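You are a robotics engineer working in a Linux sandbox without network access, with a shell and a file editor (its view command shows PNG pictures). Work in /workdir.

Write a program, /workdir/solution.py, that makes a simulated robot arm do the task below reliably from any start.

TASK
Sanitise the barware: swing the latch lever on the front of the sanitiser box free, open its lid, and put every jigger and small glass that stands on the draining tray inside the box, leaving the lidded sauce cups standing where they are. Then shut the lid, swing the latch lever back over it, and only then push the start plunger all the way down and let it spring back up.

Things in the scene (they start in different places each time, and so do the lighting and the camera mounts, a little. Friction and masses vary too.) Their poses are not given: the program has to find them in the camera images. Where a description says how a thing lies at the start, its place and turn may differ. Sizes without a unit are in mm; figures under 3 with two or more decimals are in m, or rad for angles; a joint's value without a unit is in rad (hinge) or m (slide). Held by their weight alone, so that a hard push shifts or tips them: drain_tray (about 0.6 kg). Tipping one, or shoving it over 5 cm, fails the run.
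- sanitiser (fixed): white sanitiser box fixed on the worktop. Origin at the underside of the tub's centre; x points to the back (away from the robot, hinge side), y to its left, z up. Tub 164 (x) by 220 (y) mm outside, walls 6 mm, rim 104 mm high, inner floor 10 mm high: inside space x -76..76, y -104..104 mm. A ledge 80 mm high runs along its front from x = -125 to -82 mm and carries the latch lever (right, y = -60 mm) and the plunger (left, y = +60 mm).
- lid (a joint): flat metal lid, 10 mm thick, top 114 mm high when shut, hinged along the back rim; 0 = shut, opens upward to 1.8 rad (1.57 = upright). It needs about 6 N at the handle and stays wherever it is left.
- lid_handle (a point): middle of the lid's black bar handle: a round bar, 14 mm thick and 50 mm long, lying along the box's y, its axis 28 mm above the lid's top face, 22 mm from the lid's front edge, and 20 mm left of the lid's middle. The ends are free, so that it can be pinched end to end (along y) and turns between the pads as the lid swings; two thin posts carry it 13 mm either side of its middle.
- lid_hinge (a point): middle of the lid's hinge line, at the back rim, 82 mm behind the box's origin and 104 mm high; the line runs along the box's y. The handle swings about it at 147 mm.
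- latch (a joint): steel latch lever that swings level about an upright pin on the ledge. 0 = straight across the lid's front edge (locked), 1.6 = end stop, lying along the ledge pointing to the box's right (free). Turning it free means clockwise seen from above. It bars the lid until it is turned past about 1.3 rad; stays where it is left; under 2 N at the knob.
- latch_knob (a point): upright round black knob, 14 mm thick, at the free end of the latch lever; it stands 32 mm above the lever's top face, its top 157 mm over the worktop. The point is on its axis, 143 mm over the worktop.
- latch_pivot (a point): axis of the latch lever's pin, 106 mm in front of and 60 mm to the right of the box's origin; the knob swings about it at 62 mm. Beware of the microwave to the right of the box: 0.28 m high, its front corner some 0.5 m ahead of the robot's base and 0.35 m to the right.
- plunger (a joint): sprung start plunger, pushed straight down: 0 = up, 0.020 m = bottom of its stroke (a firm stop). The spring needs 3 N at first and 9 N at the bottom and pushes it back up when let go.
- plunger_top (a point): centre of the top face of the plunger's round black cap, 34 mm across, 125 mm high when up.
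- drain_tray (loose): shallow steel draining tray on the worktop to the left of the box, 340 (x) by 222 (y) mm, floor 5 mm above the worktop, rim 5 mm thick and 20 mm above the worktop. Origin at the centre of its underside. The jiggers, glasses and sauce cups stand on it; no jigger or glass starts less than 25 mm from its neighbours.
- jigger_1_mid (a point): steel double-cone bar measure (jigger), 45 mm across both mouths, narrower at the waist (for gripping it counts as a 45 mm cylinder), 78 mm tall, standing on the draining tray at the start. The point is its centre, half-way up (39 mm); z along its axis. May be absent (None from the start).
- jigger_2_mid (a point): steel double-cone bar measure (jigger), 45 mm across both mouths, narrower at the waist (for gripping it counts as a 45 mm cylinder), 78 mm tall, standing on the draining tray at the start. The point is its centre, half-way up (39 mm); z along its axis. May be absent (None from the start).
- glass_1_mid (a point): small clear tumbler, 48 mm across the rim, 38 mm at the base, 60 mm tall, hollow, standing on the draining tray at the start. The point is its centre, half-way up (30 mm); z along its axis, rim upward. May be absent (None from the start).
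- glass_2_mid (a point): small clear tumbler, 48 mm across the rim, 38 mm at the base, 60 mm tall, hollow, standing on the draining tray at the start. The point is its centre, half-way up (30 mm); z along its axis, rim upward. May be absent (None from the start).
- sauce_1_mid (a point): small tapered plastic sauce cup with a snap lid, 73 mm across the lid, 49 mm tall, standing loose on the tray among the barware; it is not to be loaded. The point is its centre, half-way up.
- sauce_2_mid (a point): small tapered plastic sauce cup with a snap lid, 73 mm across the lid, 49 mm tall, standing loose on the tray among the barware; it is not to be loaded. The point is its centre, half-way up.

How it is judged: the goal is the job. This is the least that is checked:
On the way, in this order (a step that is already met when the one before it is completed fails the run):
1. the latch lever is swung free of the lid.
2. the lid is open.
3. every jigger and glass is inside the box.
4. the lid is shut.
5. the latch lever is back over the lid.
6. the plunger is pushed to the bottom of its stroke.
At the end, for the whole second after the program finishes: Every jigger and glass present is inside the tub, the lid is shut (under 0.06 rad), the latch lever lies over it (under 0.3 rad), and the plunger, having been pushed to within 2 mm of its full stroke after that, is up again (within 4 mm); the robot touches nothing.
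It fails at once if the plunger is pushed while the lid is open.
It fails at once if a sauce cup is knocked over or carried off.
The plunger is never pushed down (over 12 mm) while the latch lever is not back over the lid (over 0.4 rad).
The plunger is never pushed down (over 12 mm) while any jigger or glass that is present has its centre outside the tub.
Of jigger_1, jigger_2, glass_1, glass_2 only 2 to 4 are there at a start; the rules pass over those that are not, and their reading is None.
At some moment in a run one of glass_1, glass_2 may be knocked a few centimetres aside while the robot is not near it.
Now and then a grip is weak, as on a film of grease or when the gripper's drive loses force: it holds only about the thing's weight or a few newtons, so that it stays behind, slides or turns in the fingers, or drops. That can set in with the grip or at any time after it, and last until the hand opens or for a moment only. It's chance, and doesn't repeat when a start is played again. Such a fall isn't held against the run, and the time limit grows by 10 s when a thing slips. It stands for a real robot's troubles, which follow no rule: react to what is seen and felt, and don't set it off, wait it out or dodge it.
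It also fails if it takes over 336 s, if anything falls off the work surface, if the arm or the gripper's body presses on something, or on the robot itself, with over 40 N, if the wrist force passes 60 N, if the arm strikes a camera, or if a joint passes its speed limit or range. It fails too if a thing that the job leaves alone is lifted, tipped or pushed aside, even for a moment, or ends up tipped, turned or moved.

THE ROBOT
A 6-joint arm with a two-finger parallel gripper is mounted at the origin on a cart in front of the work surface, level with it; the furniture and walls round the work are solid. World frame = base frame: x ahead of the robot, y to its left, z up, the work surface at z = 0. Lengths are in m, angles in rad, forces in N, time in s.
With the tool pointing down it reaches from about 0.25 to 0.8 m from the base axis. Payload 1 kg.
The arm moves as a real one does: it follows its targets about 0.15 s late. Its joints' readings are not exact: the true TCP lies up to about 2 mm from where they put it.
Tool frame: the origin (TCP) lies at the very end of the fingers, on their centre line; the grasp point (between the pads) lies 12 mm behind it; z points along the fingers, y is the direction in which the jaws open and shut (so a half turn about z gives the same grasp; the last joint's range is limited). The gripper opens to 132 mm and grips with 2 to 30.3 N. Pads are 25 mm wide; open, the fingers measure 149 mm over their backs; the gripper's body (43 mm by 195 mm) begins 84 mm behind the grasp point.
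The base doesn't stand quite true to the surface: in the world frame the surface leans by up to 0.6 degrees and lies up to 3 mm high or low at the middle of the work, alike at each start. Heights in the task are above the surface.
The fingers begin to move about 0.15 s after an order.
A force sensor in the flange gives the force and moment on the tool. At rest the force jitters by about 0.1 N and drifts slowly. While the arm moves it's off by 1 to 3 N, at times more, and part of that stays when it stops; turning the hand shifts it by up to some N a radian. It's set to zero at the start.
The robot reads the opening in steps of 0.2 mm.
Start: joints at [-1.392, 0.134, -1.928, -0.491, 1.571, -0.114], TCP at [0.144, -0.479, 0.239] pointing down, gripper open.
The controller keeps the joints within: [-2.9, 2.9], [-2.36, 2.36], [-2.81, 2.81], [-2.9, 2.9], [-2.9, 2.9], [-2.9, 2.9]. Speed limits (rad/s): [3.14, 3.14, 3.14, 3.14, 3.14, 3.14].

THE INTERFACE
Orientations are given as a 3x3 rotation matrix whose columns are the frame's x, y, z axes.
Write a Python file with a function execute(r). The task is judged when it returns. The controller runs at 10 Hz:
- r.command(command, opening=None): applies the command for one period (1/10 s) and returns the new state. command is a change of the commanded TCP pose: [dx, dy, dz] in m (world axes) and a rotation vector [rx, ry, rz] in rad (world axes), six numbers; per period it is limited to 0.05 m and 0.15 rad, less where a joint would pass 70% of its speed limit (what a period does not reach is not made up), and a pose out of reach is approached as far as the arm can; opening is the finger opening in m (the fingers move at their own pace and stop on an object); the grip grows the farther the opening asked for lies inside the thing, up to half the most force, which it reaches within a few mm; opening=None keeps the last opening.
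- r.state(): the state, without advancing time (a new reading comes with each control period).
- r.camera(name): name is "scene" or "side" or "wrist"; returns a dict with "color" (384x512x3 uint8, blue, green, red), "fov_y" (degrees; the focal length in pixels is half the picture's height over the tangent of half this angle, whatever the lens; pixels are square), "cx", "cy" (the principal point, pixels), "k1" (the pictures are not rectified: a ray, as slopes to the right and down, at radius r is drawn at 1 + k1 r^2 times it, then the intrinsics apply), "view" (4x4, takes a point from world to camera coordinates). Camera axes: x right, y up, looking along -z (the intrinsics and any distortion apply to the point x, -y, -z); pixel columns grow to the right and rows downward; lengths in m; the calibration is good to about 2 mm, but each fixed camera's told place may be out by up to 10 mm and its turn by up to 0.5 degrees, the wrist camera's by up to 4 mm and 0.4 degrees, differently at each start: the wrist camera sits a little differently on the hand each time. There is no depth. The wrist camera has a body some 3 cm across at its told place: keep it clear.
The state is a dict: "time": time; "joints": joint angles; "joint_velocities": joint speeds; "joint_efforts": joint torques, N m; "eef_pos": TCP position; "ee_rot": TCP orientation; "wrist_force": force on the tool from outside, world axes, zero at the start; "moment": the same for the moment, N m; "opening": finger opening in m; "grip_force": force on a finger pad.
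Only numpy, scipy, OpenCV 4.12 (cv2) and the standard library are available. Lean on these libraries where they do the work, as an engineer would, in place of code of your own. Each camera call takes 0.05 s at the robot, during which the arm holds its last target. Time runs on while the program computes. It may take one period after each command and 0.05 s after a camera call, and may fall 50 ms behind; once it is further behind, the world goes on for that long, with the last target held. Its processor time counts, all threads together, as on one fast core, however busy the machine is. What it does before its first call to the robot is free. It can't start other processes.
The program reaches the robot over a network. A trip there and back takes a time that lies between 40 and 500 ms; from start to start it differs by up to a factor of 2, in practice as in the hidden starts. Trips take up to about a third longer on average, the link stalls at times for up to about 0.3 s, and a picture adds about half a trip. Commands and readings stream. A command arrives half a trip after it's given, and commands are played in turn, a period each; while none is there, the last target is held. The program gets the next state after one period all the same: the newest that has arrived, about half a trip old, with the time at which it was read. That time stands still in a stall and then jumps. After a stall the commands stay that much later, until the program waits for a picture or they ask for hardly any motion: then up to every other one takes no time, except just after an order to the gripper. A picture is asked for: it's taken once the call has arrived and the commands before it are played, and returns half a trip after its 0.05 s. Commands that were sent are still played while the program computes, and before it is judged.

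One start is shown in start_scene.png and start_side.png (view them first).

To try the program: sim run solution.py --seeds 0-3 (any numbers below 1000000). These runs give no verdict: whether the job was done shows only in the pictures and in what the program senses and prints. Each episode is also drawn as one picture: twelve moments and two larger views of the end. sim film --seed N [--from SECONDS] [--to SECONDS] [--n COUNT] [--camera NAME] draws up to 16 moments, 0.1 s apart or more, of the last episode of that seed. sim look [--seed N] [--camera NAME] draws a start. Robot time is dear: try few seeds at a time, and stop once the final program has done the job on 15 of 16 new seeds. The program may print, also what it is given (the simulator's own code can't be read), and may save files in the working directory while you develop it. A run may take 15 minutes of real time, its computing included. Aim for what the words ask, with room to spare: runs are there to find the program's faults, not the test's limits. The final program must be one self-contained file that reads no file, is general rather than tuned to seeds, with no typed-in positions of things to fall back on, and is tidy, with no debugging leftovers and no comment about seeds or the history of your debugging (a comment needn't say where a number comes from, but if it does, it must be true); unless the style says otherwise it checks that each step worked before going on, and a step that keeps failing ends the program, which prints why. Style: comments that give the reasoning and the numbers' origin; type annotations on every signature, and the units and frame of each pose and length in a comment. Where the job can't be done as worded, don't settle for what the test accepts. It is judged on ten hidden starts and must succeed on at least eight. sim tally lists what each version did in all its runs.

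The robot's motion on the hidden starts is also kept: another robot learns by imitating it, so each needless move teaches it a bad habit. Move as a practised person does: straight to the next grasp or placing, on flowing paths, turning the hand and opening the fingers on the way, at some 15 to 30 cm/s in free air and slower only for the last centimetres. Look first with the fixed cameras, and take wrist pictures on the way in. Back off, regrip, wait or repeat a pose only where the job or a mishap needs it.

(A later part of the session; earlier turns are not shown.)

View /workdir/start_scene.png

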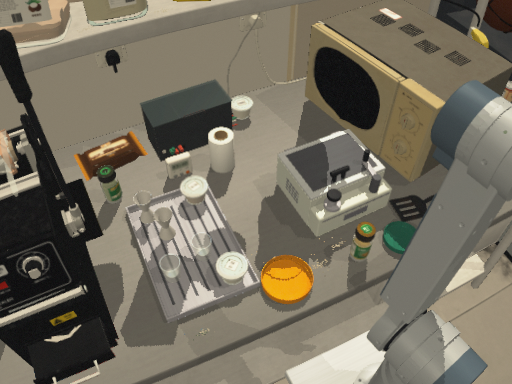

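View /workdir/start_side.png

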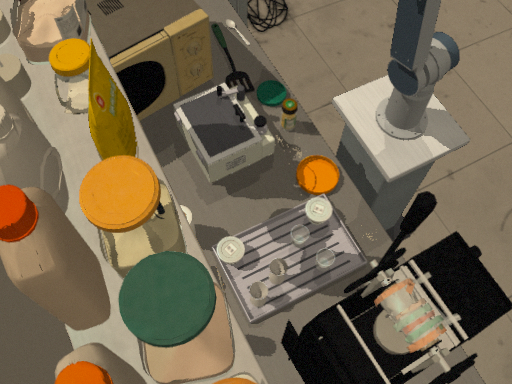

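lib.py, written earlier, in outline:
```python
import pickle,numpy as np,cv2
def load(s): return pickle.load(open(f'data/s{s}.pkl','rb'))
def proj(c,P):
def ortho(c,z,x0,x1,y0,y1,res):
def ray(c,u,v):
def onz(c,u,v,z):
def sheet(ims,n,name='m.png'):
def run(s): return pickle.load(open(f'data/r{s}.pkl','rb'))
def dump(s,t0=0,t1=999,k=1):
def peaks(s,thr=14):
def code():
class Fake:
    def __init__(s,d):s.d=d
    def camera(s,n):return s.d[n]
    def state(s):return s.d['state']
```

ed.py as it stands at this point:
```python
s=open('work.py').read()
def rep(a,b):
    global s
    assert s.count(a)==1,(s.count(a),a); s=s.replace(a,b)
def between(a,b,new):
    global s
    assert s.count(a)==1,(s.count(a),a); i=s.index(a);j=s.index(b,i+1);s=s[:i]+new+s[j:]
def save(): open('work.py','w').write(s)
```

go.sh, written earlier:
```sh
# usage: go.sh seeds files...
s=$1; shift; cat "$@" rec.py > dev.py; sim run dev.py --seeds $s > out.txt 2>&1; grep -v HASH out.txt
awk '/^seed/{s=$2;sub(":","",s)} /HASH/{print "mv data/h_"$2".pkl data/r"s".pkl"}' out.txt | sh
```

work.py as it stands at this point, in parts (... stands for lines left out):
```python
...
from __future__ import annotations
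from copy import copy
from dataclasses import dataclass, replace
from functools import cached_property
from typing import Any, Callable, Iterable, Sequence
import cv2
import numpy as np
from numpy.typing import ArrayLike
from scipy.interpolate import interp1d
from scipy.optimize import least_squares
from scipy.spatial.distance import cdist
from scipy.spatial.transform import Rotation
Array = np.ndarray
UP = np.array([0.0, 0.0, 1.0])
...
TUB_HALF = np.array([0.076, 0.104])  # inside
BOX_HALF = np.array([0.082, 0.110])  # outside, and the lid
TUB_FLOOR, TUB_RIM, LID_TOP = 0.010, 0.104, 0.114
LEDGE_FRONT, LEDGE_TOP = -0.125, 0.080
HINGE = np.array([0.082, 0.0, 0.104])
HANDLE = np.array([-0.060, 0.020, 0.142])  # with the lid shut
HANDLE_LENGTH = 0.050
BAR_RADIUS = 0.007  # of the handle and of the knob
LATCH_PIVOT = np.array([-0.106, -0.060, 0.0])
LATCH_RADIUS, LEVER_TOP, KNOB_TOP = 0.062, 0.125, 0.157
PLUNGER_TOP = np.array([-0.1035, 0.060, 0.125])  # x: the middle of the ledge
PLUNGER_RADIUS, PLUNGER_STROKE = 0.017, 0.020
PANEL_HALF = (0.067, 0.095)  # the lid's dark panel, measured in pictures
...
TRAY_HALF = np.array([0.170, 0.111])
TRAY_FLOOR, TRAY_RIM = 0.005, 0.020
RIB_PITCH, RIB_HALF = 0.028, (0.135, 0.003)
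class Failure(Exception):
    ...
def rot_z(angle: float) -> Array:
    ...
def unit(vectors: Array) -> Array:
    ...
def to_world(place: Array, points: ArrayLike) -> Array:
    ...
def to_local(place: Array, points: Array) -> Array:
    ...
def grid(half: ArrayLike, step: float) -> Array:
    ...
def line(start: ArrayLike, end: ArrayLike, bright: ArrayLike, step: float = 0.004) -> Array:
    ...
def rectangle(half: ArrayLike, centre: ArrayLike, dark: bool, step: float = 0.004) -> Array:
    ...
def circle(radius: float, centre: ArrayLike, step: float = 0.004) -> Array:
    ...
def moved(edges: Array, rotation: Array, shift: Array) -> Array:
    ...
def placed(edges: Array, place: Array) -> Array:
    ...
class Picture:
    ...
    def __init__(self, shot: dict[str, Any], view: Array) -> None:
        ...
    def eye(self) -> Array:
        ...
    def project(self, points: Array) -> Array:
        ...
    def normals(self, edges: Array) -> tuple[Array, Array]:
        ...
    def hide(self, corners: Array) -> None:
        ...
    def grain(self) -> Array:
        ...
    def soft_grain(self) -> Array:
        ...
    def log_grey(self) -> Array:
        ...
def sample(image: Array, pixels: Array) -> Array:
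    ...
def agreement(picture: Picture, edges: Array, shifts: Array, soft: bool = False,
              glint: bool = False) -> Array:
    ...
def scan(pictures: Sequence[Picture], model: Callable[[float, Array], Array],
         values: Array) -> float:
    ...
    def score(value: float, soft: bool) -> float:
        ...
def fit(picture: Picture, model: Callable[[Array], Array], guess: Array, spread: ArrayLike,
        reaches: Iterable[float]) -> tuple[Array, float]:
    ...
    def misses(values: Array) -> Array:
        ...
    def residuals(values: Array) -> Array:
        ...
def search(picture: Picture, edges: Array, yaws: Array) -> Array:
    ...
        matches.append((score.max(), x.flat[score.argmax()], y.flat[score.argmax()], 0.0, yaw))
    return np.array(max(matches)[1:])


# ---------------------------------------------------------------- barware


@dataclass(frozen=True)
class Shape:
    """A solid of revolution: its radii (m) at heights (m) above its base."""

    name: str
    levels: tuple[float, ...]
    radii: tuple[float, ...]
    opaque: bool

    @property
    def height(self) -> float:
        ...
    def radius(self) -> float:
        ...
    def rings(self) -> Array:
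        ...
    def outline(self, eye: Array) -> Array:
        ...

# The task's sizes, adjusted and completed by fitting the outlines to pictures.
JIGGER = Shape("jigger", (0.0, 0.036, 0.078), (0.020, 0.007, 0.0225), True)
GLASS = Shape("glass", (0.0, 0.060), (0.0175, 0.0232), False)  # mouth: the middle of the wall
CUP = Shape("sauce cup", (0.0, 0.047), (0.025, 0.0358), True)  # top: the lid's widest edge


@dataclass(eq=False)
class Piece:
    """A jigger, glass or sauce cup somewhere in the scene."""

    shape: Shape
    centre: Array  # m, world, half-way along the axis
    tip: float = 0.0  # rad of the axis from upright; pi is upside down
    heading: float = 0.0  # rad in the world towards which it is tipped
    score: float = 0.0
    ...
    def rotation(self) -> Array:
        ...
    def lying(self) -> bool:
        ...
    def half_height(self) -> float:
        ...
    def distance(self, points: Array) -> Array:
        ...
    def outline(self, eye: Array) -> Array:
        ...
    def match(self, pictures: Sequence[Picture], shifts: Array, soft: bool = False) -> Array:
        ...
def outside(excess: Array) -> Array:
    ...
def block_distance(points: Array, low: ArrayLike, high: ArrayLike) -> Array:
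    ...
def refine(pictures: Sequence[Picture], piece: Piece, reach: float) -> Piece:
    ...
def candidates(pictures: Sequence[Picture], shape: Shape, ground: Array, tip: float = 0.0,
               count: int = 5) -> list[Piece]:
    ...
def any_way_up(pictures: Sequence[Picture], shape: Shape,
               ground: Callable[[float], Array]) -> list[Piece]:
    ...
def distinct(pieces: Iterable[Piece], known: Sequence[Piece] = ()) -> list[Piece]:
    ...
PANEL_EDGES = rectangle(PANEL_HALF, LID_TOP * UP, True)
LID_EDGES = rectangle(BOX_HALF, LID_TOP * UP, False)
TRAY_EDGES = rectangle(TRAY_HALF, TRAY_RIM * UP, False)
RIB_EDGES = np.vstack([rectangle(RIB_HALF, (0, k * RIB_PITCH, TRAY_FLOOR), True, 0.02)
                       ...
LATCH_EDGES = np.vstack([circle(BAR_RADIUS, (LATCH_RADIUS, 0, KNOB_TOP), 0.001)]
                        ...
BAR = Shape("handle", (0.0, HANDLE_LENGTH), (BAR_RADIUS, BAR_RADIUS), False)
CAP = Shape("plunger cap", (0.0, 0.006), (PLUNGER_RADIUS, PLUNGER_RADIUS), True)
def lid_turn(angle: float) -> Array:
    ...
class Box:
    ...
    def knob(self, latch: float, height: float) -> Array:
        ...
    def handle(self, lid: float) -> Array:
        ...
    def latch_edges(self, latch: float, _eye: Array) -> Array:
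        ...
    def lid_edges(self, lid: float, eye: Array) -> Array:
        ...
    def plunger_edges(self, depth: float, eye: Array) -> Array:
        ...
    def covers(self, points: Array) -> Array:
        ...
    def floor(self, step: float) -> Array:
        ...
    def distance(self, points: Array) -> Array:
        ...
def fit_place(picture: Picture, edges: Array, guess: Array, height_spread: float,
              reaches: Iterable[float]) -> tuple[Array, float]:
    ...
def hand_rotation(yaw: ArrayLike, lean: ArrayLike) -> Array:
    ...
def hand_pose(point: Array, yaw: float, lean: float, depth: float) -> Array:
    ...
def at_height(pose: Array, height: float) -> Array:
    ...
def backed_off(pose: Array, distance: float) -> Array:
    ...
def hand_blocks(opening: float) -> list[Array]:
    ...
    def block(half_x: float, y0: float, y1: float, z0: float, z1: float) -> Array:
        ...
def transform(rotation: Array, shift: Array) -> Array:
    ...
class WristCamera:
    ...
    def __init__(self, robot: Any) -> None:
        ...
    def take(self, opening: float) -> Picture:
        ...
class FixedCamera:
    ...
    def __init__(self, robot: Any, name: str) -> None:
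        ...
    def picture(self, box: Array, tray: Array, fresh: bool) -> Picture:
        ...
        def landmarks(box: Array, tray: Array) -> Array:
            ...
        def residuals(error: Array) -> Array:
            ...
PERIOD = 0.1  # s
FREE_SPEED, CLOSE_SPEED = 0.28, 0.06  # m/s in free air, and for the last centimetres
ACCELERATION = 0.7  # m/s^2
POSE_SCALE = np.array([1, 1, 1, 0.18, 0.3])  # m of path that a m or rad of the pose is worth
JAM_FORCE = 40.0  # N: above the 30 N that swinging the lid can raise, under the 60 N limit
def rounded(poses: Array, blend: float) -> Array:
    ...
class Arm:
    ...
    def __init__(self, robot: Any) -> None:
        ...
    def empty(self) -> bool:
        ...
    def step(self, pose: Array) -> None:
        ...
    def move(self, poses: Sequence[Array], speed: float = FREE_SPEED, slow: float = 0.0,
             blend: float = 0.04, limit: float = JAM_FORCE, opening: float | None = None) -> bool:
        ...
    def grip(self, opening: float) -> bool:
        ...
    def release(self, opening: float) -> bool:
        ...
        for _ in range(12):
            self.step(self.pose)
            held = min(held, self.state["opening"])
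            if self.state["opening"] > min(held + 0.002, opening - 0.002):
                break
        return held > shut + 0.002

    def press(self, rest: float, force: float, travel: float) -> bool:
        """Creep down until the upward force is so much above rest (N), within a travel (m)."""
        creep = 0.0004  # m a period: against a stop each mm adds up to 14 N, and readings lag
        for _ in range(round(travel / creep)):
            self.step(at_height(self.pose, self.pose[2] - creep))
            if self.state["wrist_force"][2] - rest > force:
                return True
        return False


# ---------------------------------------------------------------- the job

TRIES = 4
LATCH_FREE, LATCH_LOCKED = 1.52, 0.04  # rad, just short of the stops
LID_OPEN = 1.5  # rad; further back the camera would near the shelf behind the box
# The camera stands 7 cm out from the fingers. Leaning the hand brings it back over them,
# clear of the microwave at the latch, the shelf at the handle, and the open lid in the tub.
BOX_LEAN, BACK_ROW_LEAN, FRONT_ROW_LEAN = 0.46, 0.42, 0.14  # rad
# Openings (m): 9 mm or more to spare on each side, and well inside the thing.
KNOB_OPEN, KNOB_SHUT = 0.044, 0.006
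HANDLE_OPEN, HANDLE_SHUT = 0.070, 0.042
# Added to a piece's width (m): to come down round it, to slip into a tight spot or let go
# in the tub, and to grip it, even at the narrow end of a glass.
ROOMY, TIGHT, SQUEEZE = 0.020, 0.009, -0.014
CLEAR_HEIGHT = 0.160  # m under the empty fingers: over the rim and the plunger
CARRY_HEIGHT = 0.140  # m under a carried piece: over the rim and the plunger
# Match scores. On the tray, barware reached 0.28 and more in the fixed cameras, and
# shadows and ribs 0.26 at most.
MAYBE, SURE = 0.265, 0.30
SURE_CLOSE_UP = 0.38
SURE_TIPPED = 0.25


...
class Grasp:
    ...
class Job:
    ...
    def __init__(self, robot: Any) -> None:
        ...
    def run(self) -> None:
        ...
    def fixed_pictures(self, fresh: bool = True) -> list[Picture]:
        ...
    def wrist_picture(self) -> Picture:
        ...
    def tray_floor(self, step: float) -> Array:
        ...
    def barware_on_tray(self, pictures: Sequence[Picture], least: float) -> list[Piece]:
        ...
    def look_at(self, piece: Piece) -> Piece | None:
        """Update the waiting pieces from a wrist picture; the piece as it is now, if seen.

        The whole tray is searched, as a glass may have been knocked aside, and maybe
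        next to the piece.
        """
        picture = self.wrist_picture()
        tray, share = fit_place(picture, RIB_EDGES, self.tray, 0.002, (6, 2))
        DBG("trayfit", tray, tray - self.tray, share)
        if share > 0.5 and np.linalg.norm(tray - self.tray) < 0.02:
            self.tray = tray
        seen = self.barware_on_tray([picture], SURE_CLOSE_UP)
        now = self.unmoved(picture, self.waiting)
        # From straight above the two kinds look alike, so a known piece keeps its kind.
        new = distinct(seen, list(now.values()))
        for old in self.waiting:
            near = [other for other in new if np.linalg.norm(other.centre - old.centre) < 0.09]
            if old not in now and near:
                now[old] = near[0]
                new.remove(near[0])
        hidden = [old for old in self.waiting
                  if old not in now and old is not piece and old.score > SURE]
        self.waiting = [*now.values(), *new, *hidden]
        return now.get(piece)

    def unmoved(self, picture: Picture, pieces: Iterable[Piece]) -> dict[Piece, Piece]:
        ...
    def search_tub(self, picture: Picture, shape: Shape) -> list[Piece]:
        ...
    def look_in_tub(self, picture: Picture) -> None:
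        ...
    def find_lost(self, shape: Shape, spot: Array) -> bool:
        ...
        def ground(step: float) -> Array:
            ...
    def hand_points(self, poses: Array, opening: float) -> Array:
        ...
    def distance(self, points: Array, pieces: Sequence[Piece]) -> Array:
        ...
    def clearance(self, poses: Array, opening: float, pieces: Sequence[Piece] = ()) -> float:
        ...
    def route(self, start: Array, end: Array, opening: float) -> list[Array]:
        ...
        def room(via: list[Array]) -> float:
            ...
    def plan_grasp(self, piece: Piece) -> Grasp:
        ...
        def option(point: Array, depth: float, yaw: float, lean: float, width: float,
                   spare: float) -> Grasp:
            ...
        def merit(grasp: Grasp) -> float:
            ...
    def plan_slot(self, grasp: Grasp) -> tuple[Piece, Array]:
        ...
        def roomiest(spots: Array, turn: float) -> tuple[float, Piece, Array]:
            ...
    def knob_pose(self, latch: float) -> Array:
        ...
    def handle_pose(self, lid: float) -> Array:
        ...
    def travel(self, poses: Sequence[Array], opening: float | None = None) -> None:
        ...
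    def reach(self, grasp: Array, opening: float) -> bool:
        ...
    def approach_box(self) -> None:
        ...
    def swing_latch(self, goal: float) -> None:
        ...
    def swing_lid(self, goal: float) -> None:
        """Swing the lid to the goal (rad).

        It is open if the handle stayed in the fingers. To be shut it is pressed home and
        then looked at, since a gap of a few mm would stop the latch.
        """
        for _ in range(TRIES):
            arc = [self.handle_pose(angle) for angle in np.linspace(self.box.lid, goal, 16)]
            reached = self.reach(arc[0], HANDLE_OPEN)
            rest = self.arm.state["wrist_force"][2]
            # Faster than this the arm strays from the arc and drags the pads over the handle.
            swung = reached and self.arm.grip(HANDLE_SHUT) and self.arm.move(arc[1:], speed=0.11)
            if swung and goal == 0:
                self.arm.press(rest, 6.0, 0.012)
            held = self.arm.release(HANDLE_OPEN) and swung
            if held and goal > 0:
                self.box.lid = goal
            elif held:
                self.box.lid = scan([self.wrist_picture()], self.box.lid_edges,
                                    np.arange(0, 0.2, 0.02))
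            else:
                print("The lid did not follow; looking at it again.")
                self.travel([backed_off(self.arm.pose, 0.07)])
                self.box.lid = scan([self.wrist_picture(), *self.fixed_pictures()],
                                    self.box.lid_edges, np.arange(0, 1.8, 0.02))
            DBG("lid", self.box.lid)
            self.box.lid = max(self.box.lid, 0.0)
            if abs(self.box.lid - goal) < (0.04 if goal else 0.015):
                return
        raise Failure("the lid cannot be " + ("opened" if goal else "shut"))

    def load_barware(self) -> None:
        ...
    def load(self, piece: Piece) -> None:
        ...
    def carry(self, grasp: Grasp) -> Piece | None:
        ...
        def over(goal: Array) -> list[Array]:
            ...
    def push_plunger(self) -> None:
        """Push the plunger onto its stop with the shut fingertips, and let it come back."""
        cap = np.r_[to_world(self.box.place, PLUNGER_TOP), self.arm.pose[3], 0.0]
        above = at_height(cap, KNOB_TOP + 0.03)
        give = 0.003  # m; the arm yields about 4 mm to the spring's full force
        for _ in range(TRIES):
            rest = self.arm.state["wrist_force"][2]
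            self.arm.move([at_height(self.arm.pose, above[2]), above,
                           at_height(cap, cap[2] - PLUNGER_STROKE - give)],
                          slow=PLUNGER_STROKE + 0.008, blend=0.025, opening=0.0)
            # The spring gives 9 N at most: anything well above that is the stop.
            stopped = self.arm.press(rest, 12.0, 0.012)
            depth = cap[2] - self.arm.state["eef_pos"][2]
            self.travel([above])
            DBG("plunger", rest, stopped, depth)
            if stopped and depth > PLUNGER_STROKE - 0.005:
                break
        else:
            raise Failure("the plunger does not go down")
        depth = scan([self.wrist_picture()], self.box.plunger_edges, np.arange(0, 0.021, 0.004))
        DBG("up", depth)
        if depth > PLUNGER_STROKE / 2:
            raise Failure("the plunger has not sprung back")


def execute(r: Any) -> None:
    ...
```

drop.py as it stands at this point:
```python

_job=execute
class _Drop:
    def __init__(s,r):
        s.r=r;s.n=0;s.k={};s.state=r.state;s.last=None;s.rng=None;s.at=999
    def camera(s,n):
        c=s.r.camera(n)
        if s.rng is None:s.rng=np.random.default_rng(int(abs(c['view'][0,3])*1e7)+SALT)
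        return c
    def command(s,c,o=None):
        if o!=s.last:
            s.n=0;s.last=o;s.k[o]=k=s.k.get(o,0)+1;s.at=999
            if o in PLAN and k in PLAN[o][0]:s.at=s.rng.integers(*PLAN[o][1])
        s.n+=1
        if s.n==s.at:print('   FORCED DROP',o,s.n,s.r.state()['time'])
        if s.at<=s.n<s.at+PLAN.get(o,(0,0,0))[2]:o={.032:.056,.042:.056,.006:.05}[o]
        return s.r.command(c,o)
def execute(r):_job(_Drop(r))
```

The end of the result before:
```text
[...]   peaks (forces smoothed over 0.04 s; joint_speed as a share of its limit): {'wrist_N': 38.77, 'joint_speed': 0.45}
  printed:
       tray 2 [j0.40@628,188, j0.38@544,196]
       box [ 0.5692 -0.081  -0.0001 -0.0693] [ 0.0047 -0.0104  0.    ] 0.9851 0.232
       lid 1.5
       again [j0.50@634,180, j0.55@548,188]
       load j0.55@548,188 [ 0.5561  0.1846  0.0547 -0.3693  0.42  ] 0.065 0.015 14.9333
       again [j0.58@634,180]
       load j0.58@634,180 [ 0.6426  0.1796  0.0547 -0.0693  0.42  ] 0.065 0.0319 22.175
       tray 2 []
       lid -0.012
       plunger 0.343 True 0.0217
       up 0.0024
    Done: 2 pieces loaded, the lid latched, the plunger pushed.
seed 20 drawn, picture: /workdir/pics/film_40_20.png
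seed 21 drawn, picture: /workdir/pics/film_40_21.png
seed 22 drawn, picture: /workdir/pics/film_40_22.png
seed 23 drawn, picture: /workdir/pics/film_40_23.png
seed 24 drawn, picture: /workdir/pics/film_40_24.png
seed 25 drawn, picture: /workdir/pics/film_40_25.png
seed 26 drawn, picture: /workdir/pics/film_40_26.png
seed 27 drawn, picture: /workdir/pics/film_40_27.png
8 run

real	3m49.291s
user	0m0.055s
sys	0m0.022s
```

```bash
cd /workdir; sed -n '/^seed 25/,/^seed 26/p' out.txt | grep 'tray 1'; python3 - <<'E'
from lib import *
for s in range(20,28):peaks(s)
dump(23,32.5,35.2);dump(23,42,44)
P=run(25)[1];sheet([P[k][1]['color'] for k in(4,5,6)],3)
E
```

View /workdir/m.png

View /workdir/pics/film_40_22.png

```text
       tray 1 [g0.72@552,168, g0.57@618,195]
       tray 1 [g0.65@619,195, g0.54@413,276, j0.40@585,275]
       tray 1 [g0.56@619,195]
20 6.7s:16N 11.6s:26N 50.9s:29N 52.9s:29N 58.4s:15N 61.6s:35N
21 6.1s:25N 11.0s:23N 41.4s:26N 43.3s:23N 51.4s:22N
22 6.7s:19N 11.9s:19N 50.7s:28N 52.9s:22N 61.4s:28N
23 6.3s:25N 11.4s:30N 32.9s:27N 34.5s:20N 43.0s:45N
24 6.7s:24N 11.2s:25N 32.9s:32N 34.8s:14N 40.0s:16N 43.0s:22N
25 6.3s:24N 11.5s:21N
26 7.1s:18N 10.8s:21N 11.8s:23N 44.5s:32N 46.6s:29N 52.2s:27N 55.5s:35N
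27 6.4s:26N 11.3s:24N 29.9s:14N 31.6s:25N 41.8s:39N
32.56 [529. -85. 202.] [553.5 -90.2 217.2] [ 2.9 -3.5 -7.6] 0.042 50.0 15.2
32.65 [521. -84. 194.] [545.1 -88.9 212. ] [ 3.9 -3.9 -7.9] 0.042 50.0 15.2
32.76 [514. -83. 187.] [535.8 -87.4 205.3] [ 7.1 -4.3 -9.5] 0.042 50.0 15.2
32.86 [507. -82. 178.] [527.3 -86.  198.8] [ 17.   -7.1 -20.3] 0.042 50.0 15.2
32.95 [501. -81. 170.] [520.8 -84.9 193.9] [ 17.3  -6.7 -19. ] 0.042 50.0 15.2
33.06 [496. -80. 160.] [514.1 -83.9 187.3] [ 15.2  -5.6 -13.6] 0.042 50.0 15.2
33.13 [491. -79. 151.] [509.8 -83.2 182.3] [ 11.8  -5.3 -10.2] 0.042 50.0 15.2
33.25 [487. -79. 141.] [503.4 -82.1 173.5] [ 5.6 -3.  -3.5] 0.042 50.0 15.2
33.36 [484. -78. 132.] [498.  -81.2 164.6] [-0.1 -0.8  0.8] 0.042 50.0 15.2
33.46 [482. -78. 128.] [493.3 -80.4 155.3] [-3.3 -0.2  3.4] 0.042 50.0 15.2
33.55 [482. -78. 127.] [489.4 -79.8 146.1] [-5.6  0.4  3.8] 0.042 50.0 15.2
33.63 [482. -78. 127.] [486.7 -79.3 138.6] [-3.8  0.1  2.2] 0.042 50.0 15.2
33.75 [482. -78. 127.] [484.8 -79.  132.7] [-0.7 -0.5  1.3] 0.042 50.0 15.2
33.86 [482. -78. 126.] [484.4 -78.9 131.3] [-0.5 -0.6  1.5] 0.042 50.0 15.2
33.94 [482. -78. 126.] [484.3 -78.9 130.8] [-0.8 -0.3  1.5] 0.042 50.0 15.2
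34.06 [482. -78. 125.] [484.1 -78.9 130. ] [-1.1 -0.3  1.6] 0.042 50.0 15.2
34.15 [482. -78. 125.] [483.9 -78.8 129.4] [-1.5 -0.3  3.3] 0.042 50.0 15.2
34.26 [482. -78. 125.] [484.  -78.8 129.4] [-5.5  0.8  8.6] 0.042 50.0 15.2
34.35 [482. -78. 125.] [484.  -78.8 129.3] [-7.8  1.4 11.3] 0.07 50.0 15.1
34.45 [482. -78. 125.] [484.  -78.8 129.3] [-10.6   2.   14.2] 0.07 50.0 15.1
34.54 [482. -78. 125.] [484.  -78.8 129.3] [-11.9   2.1  15.6] 0.07 50.0 15.1
34.63 [482. -78. 125.] [483.  -77.7 127. ] [-4.3  4.1 -0.2] 0.07 59.7 0.0
35.02 [482. -78. 129.] [482.2 -77.4 125.3] [-4.   3.7  0.7] 0.07 69.9 0.0
35.12 [482. -78. 140.] [482.1 -77.7 125.1] [-3.9  3.6  0.8] 0.07 70.1 0.0
42.01 [439. -31. 101.] [439.6 -33.3 124.5] [-1.8  3.3  0.4] 0.0 0.5 0.0
42.11 [439. -31. 100.] [439.9 -32.8 118.7] [-4.5  0.6  4. ] 0.0 0.5 2.0
42.22 [439. -31. 100.] [440.1 -32.6 112.5] [-5.4 -0.6  6.2] 0.0 0.5 2.9
42.31 [439. -31. 100.] [440.1 -32.6 107.6] [-5.6 -1.8  7.6] 0.0 0.5 3.6
42.42 [439. -31.  99.] [440.1 -32.6 103.9] [-5.6 -0.8  8.8] 0.0 0.5 4.1
42.52 [439. -31.  99.] [440.2 -32.6 103.1] [-6.2 -0.8  9.2] 0.0 0.5 4.2
42.60 [439. -31.  98.] [440.3 -32.6 102.9] [-11.4   0.1  16.5] 0.0 0.5 7.9
42.72 [439. -31. 102.] [440.3 -32.6 102.9] [-15.2   0.5  21.6] 0.0 0.5 10.5
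42.82 [439. -31. 113.] [440.4 -32.6 102.8] [-19.2   1.1  26.8] 0.0 0.5 13.2
42.92 [439. -31. 131.] [440.5 -32.6 102.8] [-23.2   1.6  32.8] 0.0 0.5 16.1
43.02 [439. -31. 154.] [440.5 -32.6 102.7] [-25.9   2.1  36.8] 0.0 0.5 18.2
43.10 [439. -31. 172.] [440.5 -32.6 102.7] [-25.2   1.6  36.9] 0.0 0.5 18.3
43.22 [439. -31. 183.] [439.9 -32.5 105.7] [ 2.6 -3.7  6.7] 0.0 0.5 3.7
43.33 [439. -31. 187.] [438.7 -31.9 116.8] [1.7 0.9 2.5] 0.0 0.5 1.9
```

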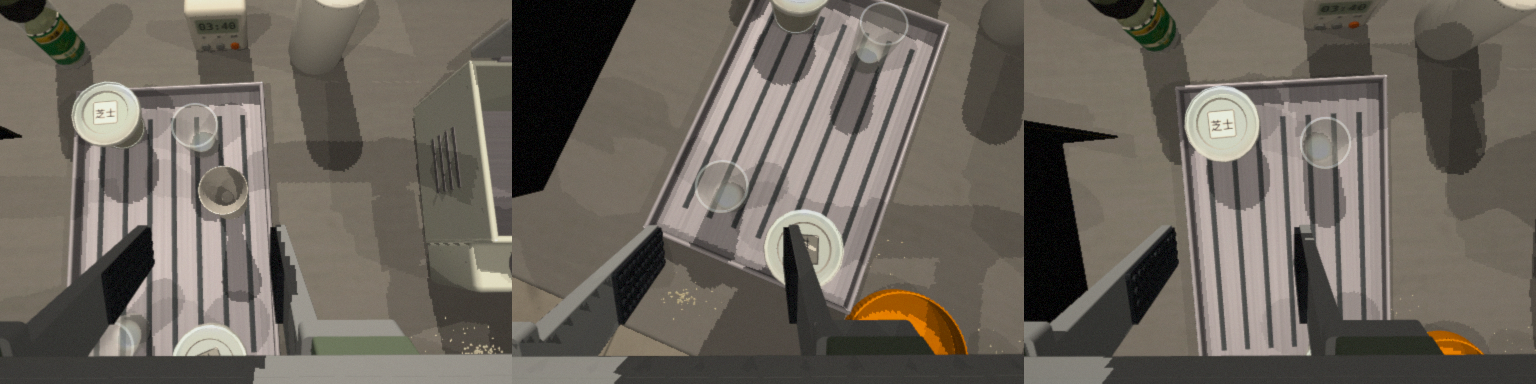

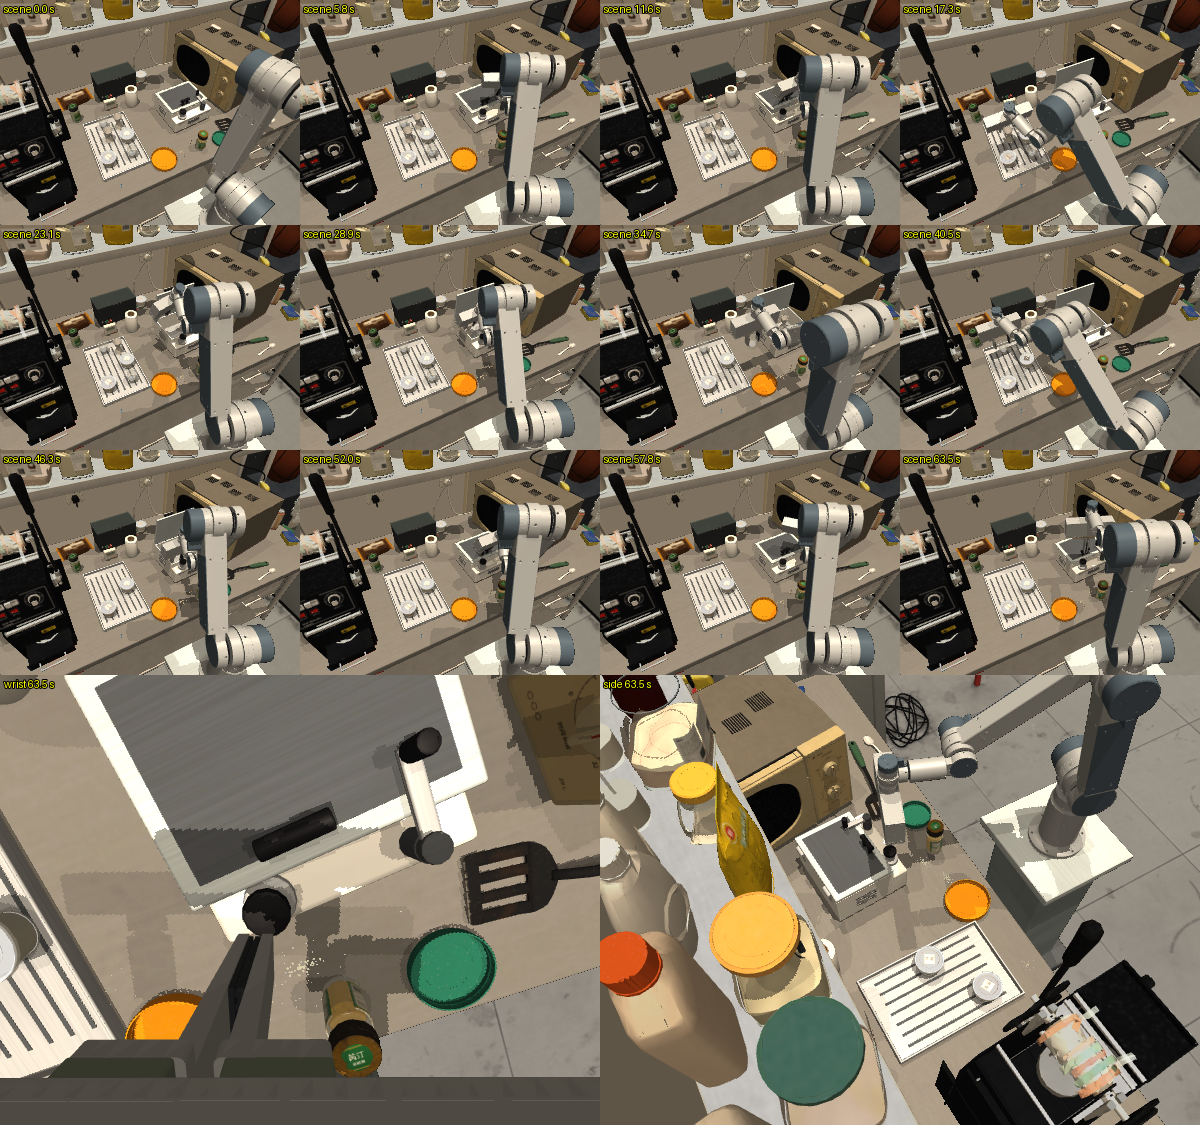

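```bash
cd /workdir; python3 - <<'E'
from ed import *
rep('''        seen = self.barware_on_tray([picture]''','''        for cup in self.cups:  # the ring printed on its lid would pass for a mouth
            picture.hide(circle(0.030, cup.centre + cup.half_height * UP)[:, 0])
        seen = self.barware_on_tray([picture]''')
rep("self.waiting = [*now.values(), *new, *hidden]","overlooked = [other for other in new if other.score > SURE_UNEXPECTED]\n        self.waiting = [*now.values(), *hidden, *overlooked]")
between("# Match scores.","\n\n@dataclass\nclass Grasp",'''# Least match scores. In the fixed cameras standing barware scores about 0.3 to 0.6, and
# ribs and shadows up to 0.28, so what lies between is settled with the wrist camera.
MAYBE, SURE = 0.265, 0.30
SURE_CLOSE_UP = 0.38  # in the wrist camera, where a piece in full view scores 0.4 to 0.7
SURE_UNEXPECTED = 0.48  # the same, for a piece that the fixed cameras did not show
SURE_TIPPED = 0.25  # without an upright mouth to glint
''')
between("    def press(","\n\n# ---------------------------------------------------------------- the job",'''    def press(self, force: float, speed: float, travel: float) -> bool:
        """Creep down (m/s) until the upward force reads so much (N), within a travel (m)."""
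        lowest, last_time = self.pose[2] - travel, None
        while self.pose[2] > lowest:
            stalled = self.state["time"] == last_time  # then don't push on blindly
            last_time = self.state["time"]
            self.step(self.pose if stalled else at_height(self.pose, self.pose[2] - speed * PERIOD))
            if self.state["wrist_force"][2] > force:
                return True
        return False
''')
rep("self.arm.press(rest, 6.0, 0.012)","self.arm.press(rest + 7.0, speed=0.005, travel=0.012)")
rep('''            # The spring gives 9 N at most: anything well above that is the stop.
            stopped = self.arm.press(rest, 12.0, 0.012)''','''            # The spring gives 9 N at most, so more than that is the stop. There each mm
            # adds some 16 N, and it takes half a second to notice and turn round.
            stopped = self.arm.press(rest + 12.0, speed=0.002, travel=0.010)''')
save()
from lib import *
for s in [*range(5,14),*range(20,28)]:
    L=run(s)[0];print(s,[(round(l[2]['time'],1),round(l[2]['grip_force'],1)) for a,l in zip(L,L[1:]) if l[1] and .3<l[2]['grip_force']<13 and .3<a[2]['grip_force']<13][:8])
E
echo "SALT=1;PLAN={.031:((1,3),(11,21),3),.0324:((1,),(9,21),3),.006:((1,3),(8,14),40)}" > plan.py
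sed -i 's/if o!=s.last:/o=round(o,4)\n        if o!=s.last:/; s/o={.032:.056,.042:.056,.006:.05}\[o\]/o=.054/' drop.py
python3 - <<'E'
s=open('/workdir/drop.py').read()
s=s.replace("        return s.r.command(c,o)","""        if s.last==.006 and s.n>=s.at:
            st=dict(s.r.command(c,.045))
            if s.n>s.at+4: st['opening']=.006
            return st
        return s.r.command(c,o)""")
open('/workdir/drop.py','w').write(s)
E
time sh go.sh 14-17 work.py dbg.py plan.py drop.py | grep -v -e trayfit -e 'tray 1'
```

```text
5 []
6 []
7 [(41.0, 12.2), (41.1, 12.2), (41.2, 12.2), (41.3, 12.2), (41.4, 12.2), (41.5, 12.2), (41.6, 12.2), (41.7, 12.2)]
8 []
9 []
10 []
11 [(55.0, 1.4), (55.1, 1.3), (55.2, 1.7), (57.2, 0.7)]
12 []
13 [(61.0, 1.2), (61.0, 1.2), (61.1, 1.1), (62.6, 0.3)]
20 []
21 []
22 [(33.5, 8.9), (33.6, 8.8), (33.7, 8.8), (33.8, 8.8), (33.9, 8.8), (34.0, 8.8), (34.1, 8.8), (34.2, 8.8)]
23 []
24 []
25 []
26 []
27 []
seed 14: ran (110.42 s, 15.18 s of it while the program computed)
  peaks (forces smoothed over 0.04 s; joint_speed as a share of its limit): {'wrist_N': 27.56, 'joint_speed': 0.53}
  printed:
       tray 2 [g0.53@513,200, g0.51@609,177, j0.38@409,210, j0.38@421,287]
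       box [ 0.5388 -0.0897  0.0008  0.1448] [-0.0047 -0.0045  0.    ] 0.9925 0.144
       FORCED DROP 0.006 9 5.8917
    The latch did not follow; looking at it again.
       latch 0.56
       lid 1.5
       again [g0.59@509,198, g0.64@606,173, j0.41@406,207, j0.57@418,284]
       load j0.41@406,207 [ 0.4143  0.2053  0.0547 -0.1552  0.42  ] 0.065 0.0144 19.0083
       FORCED DROP 0.031 15 22.425
    A jigger slipped; looking for it.
       dropped [0.4693 0.084  0.044 ] [j0.61@441,55/t1.6 h4.71, j0.16@358,68/t1.6 h4.25, j0.16@511,90, j0.15@470,214, j0.15@523,-56/t1.6 h0.17]
       again [g0.55@509,196, g0.62@606,173, j0.48@418,284, j0.81@441,56/t1.6 h4.71]
       load j0.48@418,284 [0.4262 0.2848 0.0547 0.1448 0.42  ] 0.065 0.031 31.0667
       again [g0.65@509,197, g0.59@606,174, j0.75@440,55/t1.6 h4.68]
       load g0.65@509,197 [0.5173 0.1985 0.0367 0.1448 0.42  ] 0.0664 0.024 38.85
       FORCED DROP 0.0324 15 42.1083
    A glass slipped; looking for it.
       dropped [0.5526 0.0209 0.035 ] [g0.41@596,61/t1.6 h0.00, g0.39@534,-155/t1.6 h0.29, g0.38@505,-38/t3.1 h0.00, g0.32@567,-90/t1.6 h3.23, g0.25@518,-113/t3.1 h0.00]
       again [g0.13@615,166, j0.00@430,45/t1.6 h4.44, g0.52@598,64/t1.6 h-0.03]
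       load g0.57@576,202 [0.5838 0.2039 0.0385 0.2948 0.42  ] 0.0664 0.0153 48.35
       again [g0.54@595,62/t1.6 h0.03, j0.73@440,54/t1.6 h4.74]
       load j0.73@440,54/t1.6 h4.74 [ 0.4404  0.0529  0.0121 -1.5408  0.14  ] 0.065 0.0257 55.55
       FORCED DROP 0.031 11 58.4917
    A jigger slipped; looking for it.
       again [g0.56@594,62/t1.6 h0.00, j0.21@433,47/t1.6 h4.89]
       dropped [0.4403 0.0545 0.023 ] [j0.61@472,72/t1.6 h5.27, j0.16@398,170, j0.16@519,85/t3.1 h0.00, j0.15@402,74/t1.6 h4.94, j0.15@272,111/t3.1 h0.00]
       again [g0.57@595,62/t1.6 h-0.03, j0.75@472,72/t1.6 h5.27]
       load j0.75@472,72/t1.6 h5.27 [ 0.4731  0.0706  0.012  -1.0172  0.14  ] 0.065 0.0155 67.7417
       again [j0.56@579,-133, g0.60@565,-37]
       slot 0.0089 [-0.024  -0.      0.0315] [ 0.5166 -0.093   0.0328  0.1448  0.14  ]
       again [g0.57@595,63/t1.6 h-0.03]
       load g0.57@595,63/t1.6 h-0.03 [ 0.5949  0.0589  0.0136 -1.6008  0.42  ] 0.08 0.0238 76.4417
       again [j0.56@579,-133, g0.56@566,-37, j0.53@519,-93/t1.6 h6.43]
       slot 0.002 [-0.024  -0.084   0.0322] [ 0.5316 -0.1757  0.0433  0.1448  0.42  ]
    The glass met something on its way in; looking again.
    A glass slipped; looking for it.
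       dropped [ 0.5409 -0.1359  0.0236] [g0.37@520,-134/t1.6 h1.65, g0.32@516,-48/t1.6 h3.28, g0.23@587,-259/t1.6 h5.96, g0.22@566,-321/t1.6 h5.79, g0.21@624,-339/t1.6 h2.82]
       tray 2 []
       lid -0.02
       FORCED DROP 0.006 10 99.05
    The latch did not follow; looking at it again.
       latch 1.008
       plunger -0.4471 True 0.023
       up 0.008
    Done: 4 pieces loaded, the lid latched, the plunger pushed.
seed 15: ran (88.43 s, 9.53 s of it while the program computed)
  peaks (forces smoothed over 0.04 s; joint_speed as a share of its limit): {'wrist_N': 29.31, 'joint_speed': 0.55}
  printed:
       tray 2 [g0.44@399,265, g0.39@638,166, j0.39@624,281]
       box [ 0.5705 -0.0773 -0.0002 -0.184 ] [ 0.008  -0.0011  0.    ] 0.985 0.136
       FORCED DROP 0.006 11 5.9083
    The latch did not follow; looking at it again.
       latch 0.736
       lid 1.5
       again [g0.00@397,253, g0.38@644,165, j0.59@630,283]
       load j0.59@630,283 [ 0.6376  0.2811  0.0547 -0.184   0.42  ] 0.065 0.0234 19.1167
       FORCED DROP 0.031 20 22.8833
    A jigger slipped; looking for it.
       dropped [ 0.6049 -0.0317  0.044 ] [j0.40@639,69/t1.6 h1.05, j0.24@778,41, j0.24@604,-123/t1.6 h1.48, j0.24@527,-53/t1.6 h4.60, j0.18@684,122/t1.6 h2.39]
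       again [g0.00@638,172, g0.36@403,264, j0.08@630,72/t1.6 h0.90]
       dropped [0.4071 0.2639 0.035 ] [g0.41@403,264, g0.18@437,434, g0.17@461,266/t1.6 h4.68, g0.17@565,459, g0.17@387,430]
       again [g0.00@641,154, j0.05@629,69/t1.6 h0.87, g0.40@404,264]
       load g0.40@404,264 [ 0.4116  0.2629  0.0365 -0.184   0.42  ] 0.0664 0.0335 34.6083
       FORCED DROP 0.0324 19 38.35
    A glass slipped; looking for it.
       dropped [0.5039 0.0567 0.0348] [g0.62@476,85, g0.25@418,68/t1.6 h0.03, g0.23@436,113, g0.19@437,210/t1.6 h4.68, g0.15@481,178/t1.6 h1.54]
       again [g0.05@636,158, j0.69@638,68/t1.6 h1.05, g0.61@477,84]
       load g0.61@477,84 [ 0.4796  0.0765  0.0305 -1.234   0.42  ] 0.0664 0.0152 44.9083
       again [j0.44@639,67/t1.6 h1.08, g0.41@653,146]
       load g0.41@653,146 [0.6596 0.1513 0.0378 0.716  0.42  ] 0.0664 0.0107 51.8333
       again [g0.48@593,-131]
       again [j0.66@639,69/t1.6 h1.08]
       load j0.66@639,69/t1.6 h1.08 [ 0.6387  0.068   0.0106 -2.0644  0.14  ] 0.065 0.019 59.8833
       again [g0.52@597,-130, g0.51@612,-38]
       slot 0.0089 [-0.024  -0.      0.0315] [ 0.5484 -0.0732  0.0318 -0.184   0.14  ]
       tray 2 []
       lid 0.0
       FORCED DROP 0.006 12 77.6583
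    The latch did not follow; looking at it again.
       latch 0.952
       plunger -0.2544 True 0.0214
       up 0.0008
    Done: 3 pieces loaded, the lid latched, the plunger pushed.
seed 16: ran (84.62 s, 7.08 s of it while the program computed)
  peaks (forces smoothed over 0.04 s; joint_speed as a share of its limit): {'wrist_N': 32.06, 'joint_speed': 0.51}
  printed:
       tray 2 [j0.39@618,284, g0.39@540,268, j0.39@609,204, g0.24@573,299]
       box [ 0.5491 -0.0629  0.0002 -0.0632] [-0.0024 -0.0017  0.    ] 0.985 0.16
       FORCED DROP 0.006 12 6.2083
    The latch did not follow; looking at it again.
       latch 0.824
       lid 1.5
       again [j0.62@617,286, g0.61@536,269, j0.55@607,205]
       load j0.55@607,205 [ 0.6156  0.2048  0.0547 -0.0632  0.42  ] 0.065 0.0176 18.9833
       FORCED DROP 0.031 15 22.3
    A jigger slipped; looking for it.
       dropped [0.5852 0.0201 0.044 ] [j0.50@503,78/t1.6 h3.08, j0.30@525,-141/t1.6 h0.29, j0.23@532,4/t1.6 h3.26, j0.20@577,-111/t1.6 h4.56, j0.18@776,37]
       again [j0.57@617,285, g0.57@537,268, j0.71@504,79/t1.6 h3.11]
       load j0.57@617,285 [ 0.6247  0.2843  0.0547 -0.0632  0.42  ] 0.065 0.0253 28.4167
       again [g0.53@537,267, j0.67@503,79/t1.6 h3.11]
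       load g0.53@537,267 [0.5446 0.2681 0.0367 0.0868 0.42  ] 0.0664 0.015 36.0083
       FORCED DROP 0.0324 16 39.3
    A glass slipped; looking for it.
       dropped [0.5685 0.0854 0.035 ] [g0.32@516,-27/t1.6 h-0.06, g0.25@429,205/t1.6 h1.45, g0.25@528,-119/t1.6 h0.00, g0.24@567,87/t1.6 h4.60, g0.22@424,93/t1.6 h4.68]
       again [j0.68@503,81/t1.6 h3.14]
       load j0.68@503,81/t1.6 h3.14 [ 0.5032  0.0861  0.0115 -1.5708  0.14  ] 0.098 0.0178 46.0667
       again [j0.54@579,-113, g0.31@517,-30/t1.6 h-0.09]
       slot 0.0051 [0.024  0.024  0.0315] [ 0.5697 -0.038   0.0322 -0.4632  0.14  ]
       tray 2 [g0.38@565,308]
       again [g0.49@566,310]
       load g0.49@566,310 [0.5683 0.3123 0.037  0.6868 0.14  ] 0.0664 0.0138 56.425
       again [j0.51@579,-112, g0.28@521,-30/t1.6 h-0.33, j0.72@574,-42/t1.6 h4.22]
       tray 2 []
       lid -0.012
       FORCED DROP 0.006 8 73.375
    The latch did not follow; looking at it again.
       latch 1.216
       plunger 1.1859 True 0.022
       up 0.0008
    Done: 4 pieces loaded, the lid latched, the plunger pushed.
seed 17: stopped at 55.18 s: the force at the wrist passed 60 N (55.18 s, 8.91 s of it while the program computed)
  peaks (forces smoothed over 0.04 s; joint_speed as a share of its limit): {'wrist_N': 62.21, 'joint_speed': 0.56}
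  printed:
       tray 2 [g0.50@408,303, j0.36@466,259]
       box [ 0.5623 -0.1545 -0.     -0.0567] [-0.0023  0.0002  0.    ] 0.9924 0.04
       FORCED DROP 0.006 8 5.5333
    The latch did not follow; looking at it again.
       latch 0.392
       lid 1.5
       again [g0.63@406,303, j0.54@466,258]
       load j0.54@466,258 [ 0.4746  0.2574  0.0547 -0.0567  0.42  ] 0.065 0.0274 19.1083
       FORCED DROP 0.031 14 22.275
    A jigger slipped; looking for it.
       dropped [0.5065 0.1121 0.044 ] [j0.57@459,34/t1.6 h4.42, j0.22@384,265, j0.15@418,84/t1.6 h4.59, j0.15@647,188, j0.12@375,117/t1.6 h5.76]
       again [g0.20@398,300, j0.00@449,24/t1.6 h4.18]
       load g0.51@376,261 [0.384  0.2635 0.0384 0.2433 0.42  ] 0.0664 0.0118 29.2917
       FORCED DROP 0.0324 18 33.2
    A glass slipped; looking for it.
       dropped [0.487  0.0246 0.0367] [g0.43@420,79/t1.6 h1.31, g0.18@685,34/t3.1 h0.00, g0.14@594,-192/t1.6 h4.68, g0.11@549,-193/t1.6 h4.62, g0.10@542,-81/t1.6 h-0.03]
       again [j0.06@465,43/t1.6 h4.48, g0.59@417,79/t1.6 h1.34]
       dropped [0.459  0.0341 0.0227] [j0.56@544,1/t1.6 h4.36, j0.19@323,-128, j0.18@292,-93, j0.15@371,119/t1.6 h5.73, j0.14@327,94/t3.1 h0.00]
       again [g0.64@418,82/t1.6 h1.37, j0.70@544,3/t1.6 h4.33]
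       load j0.70@544,3/t1.6 h4.33 [ 0.5418 -0.0011  0.0131 -1.9526  0.42  ] 0.065 0.0173 45.2333
       slot 0.0161 [-0.006  -0.006   0.0315] [ 0.5604 -0.1604  0.0425 -0.0567  0.42  ]
       again [g0.50@419,80/t1.6 h1.34]
       load g0.50@419,80/t1.6 h1.34 [0.4189 0.0816 0.013  1.339  0.14  ] 0.0664 0.0151 53.1167
    barware
        self.load(piece)
        ~~~~~~~~~^^^^^^^
      File "/workdir/dev.py", line 1176, in load
        put = self.carry(grasp) if self.arm.grip(grasp.width + SQUEEZE) else None
                                   ~~~~~~~~~~~~~^^^^^^^^^^^^^^^^^^^^^^^
      File "/workdir/dev.py", line 730, in grip
        self.step(self.pose)
        ~~~~~~~~~^^^^^^^^^^^
      File "/workdir/dev.py", line 689, in step
        self.state = self.robot.command(np.r_[pose[:3] - self.pose[:3], turn], self.opening)
                     ~~~~~~~~~~~~~~~~~~^^^^^^^^^^^^^^^^^^^^^^^^^^^^^^^^^^^^^^^^^^^^^^^^^^^^^
      File "/workdir/dev.py", line 1279, in command
        return s.r.command(c,o)
               ~~~~~~~~~~~^^^^^
      File "/workdir/dev.py", line 1288, in command
        st=s.r.command(c,opening);s.log.append((np.array(c),opening,st));return st
    Over: ended
    
seed 14 drawn, picture: /workdir/pics/film_44_14.png
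seed 15 drawn, picture: /workdir/pics/film_44_15.png
seed 16 drawn, picture: /workdir/pics/film_44_16.png
seed 17 drawn, picture: /workdir/pics/film_44_17.png
4 run

real	3m45.956s
user	0m0.048s
sys	0m0.021s
```

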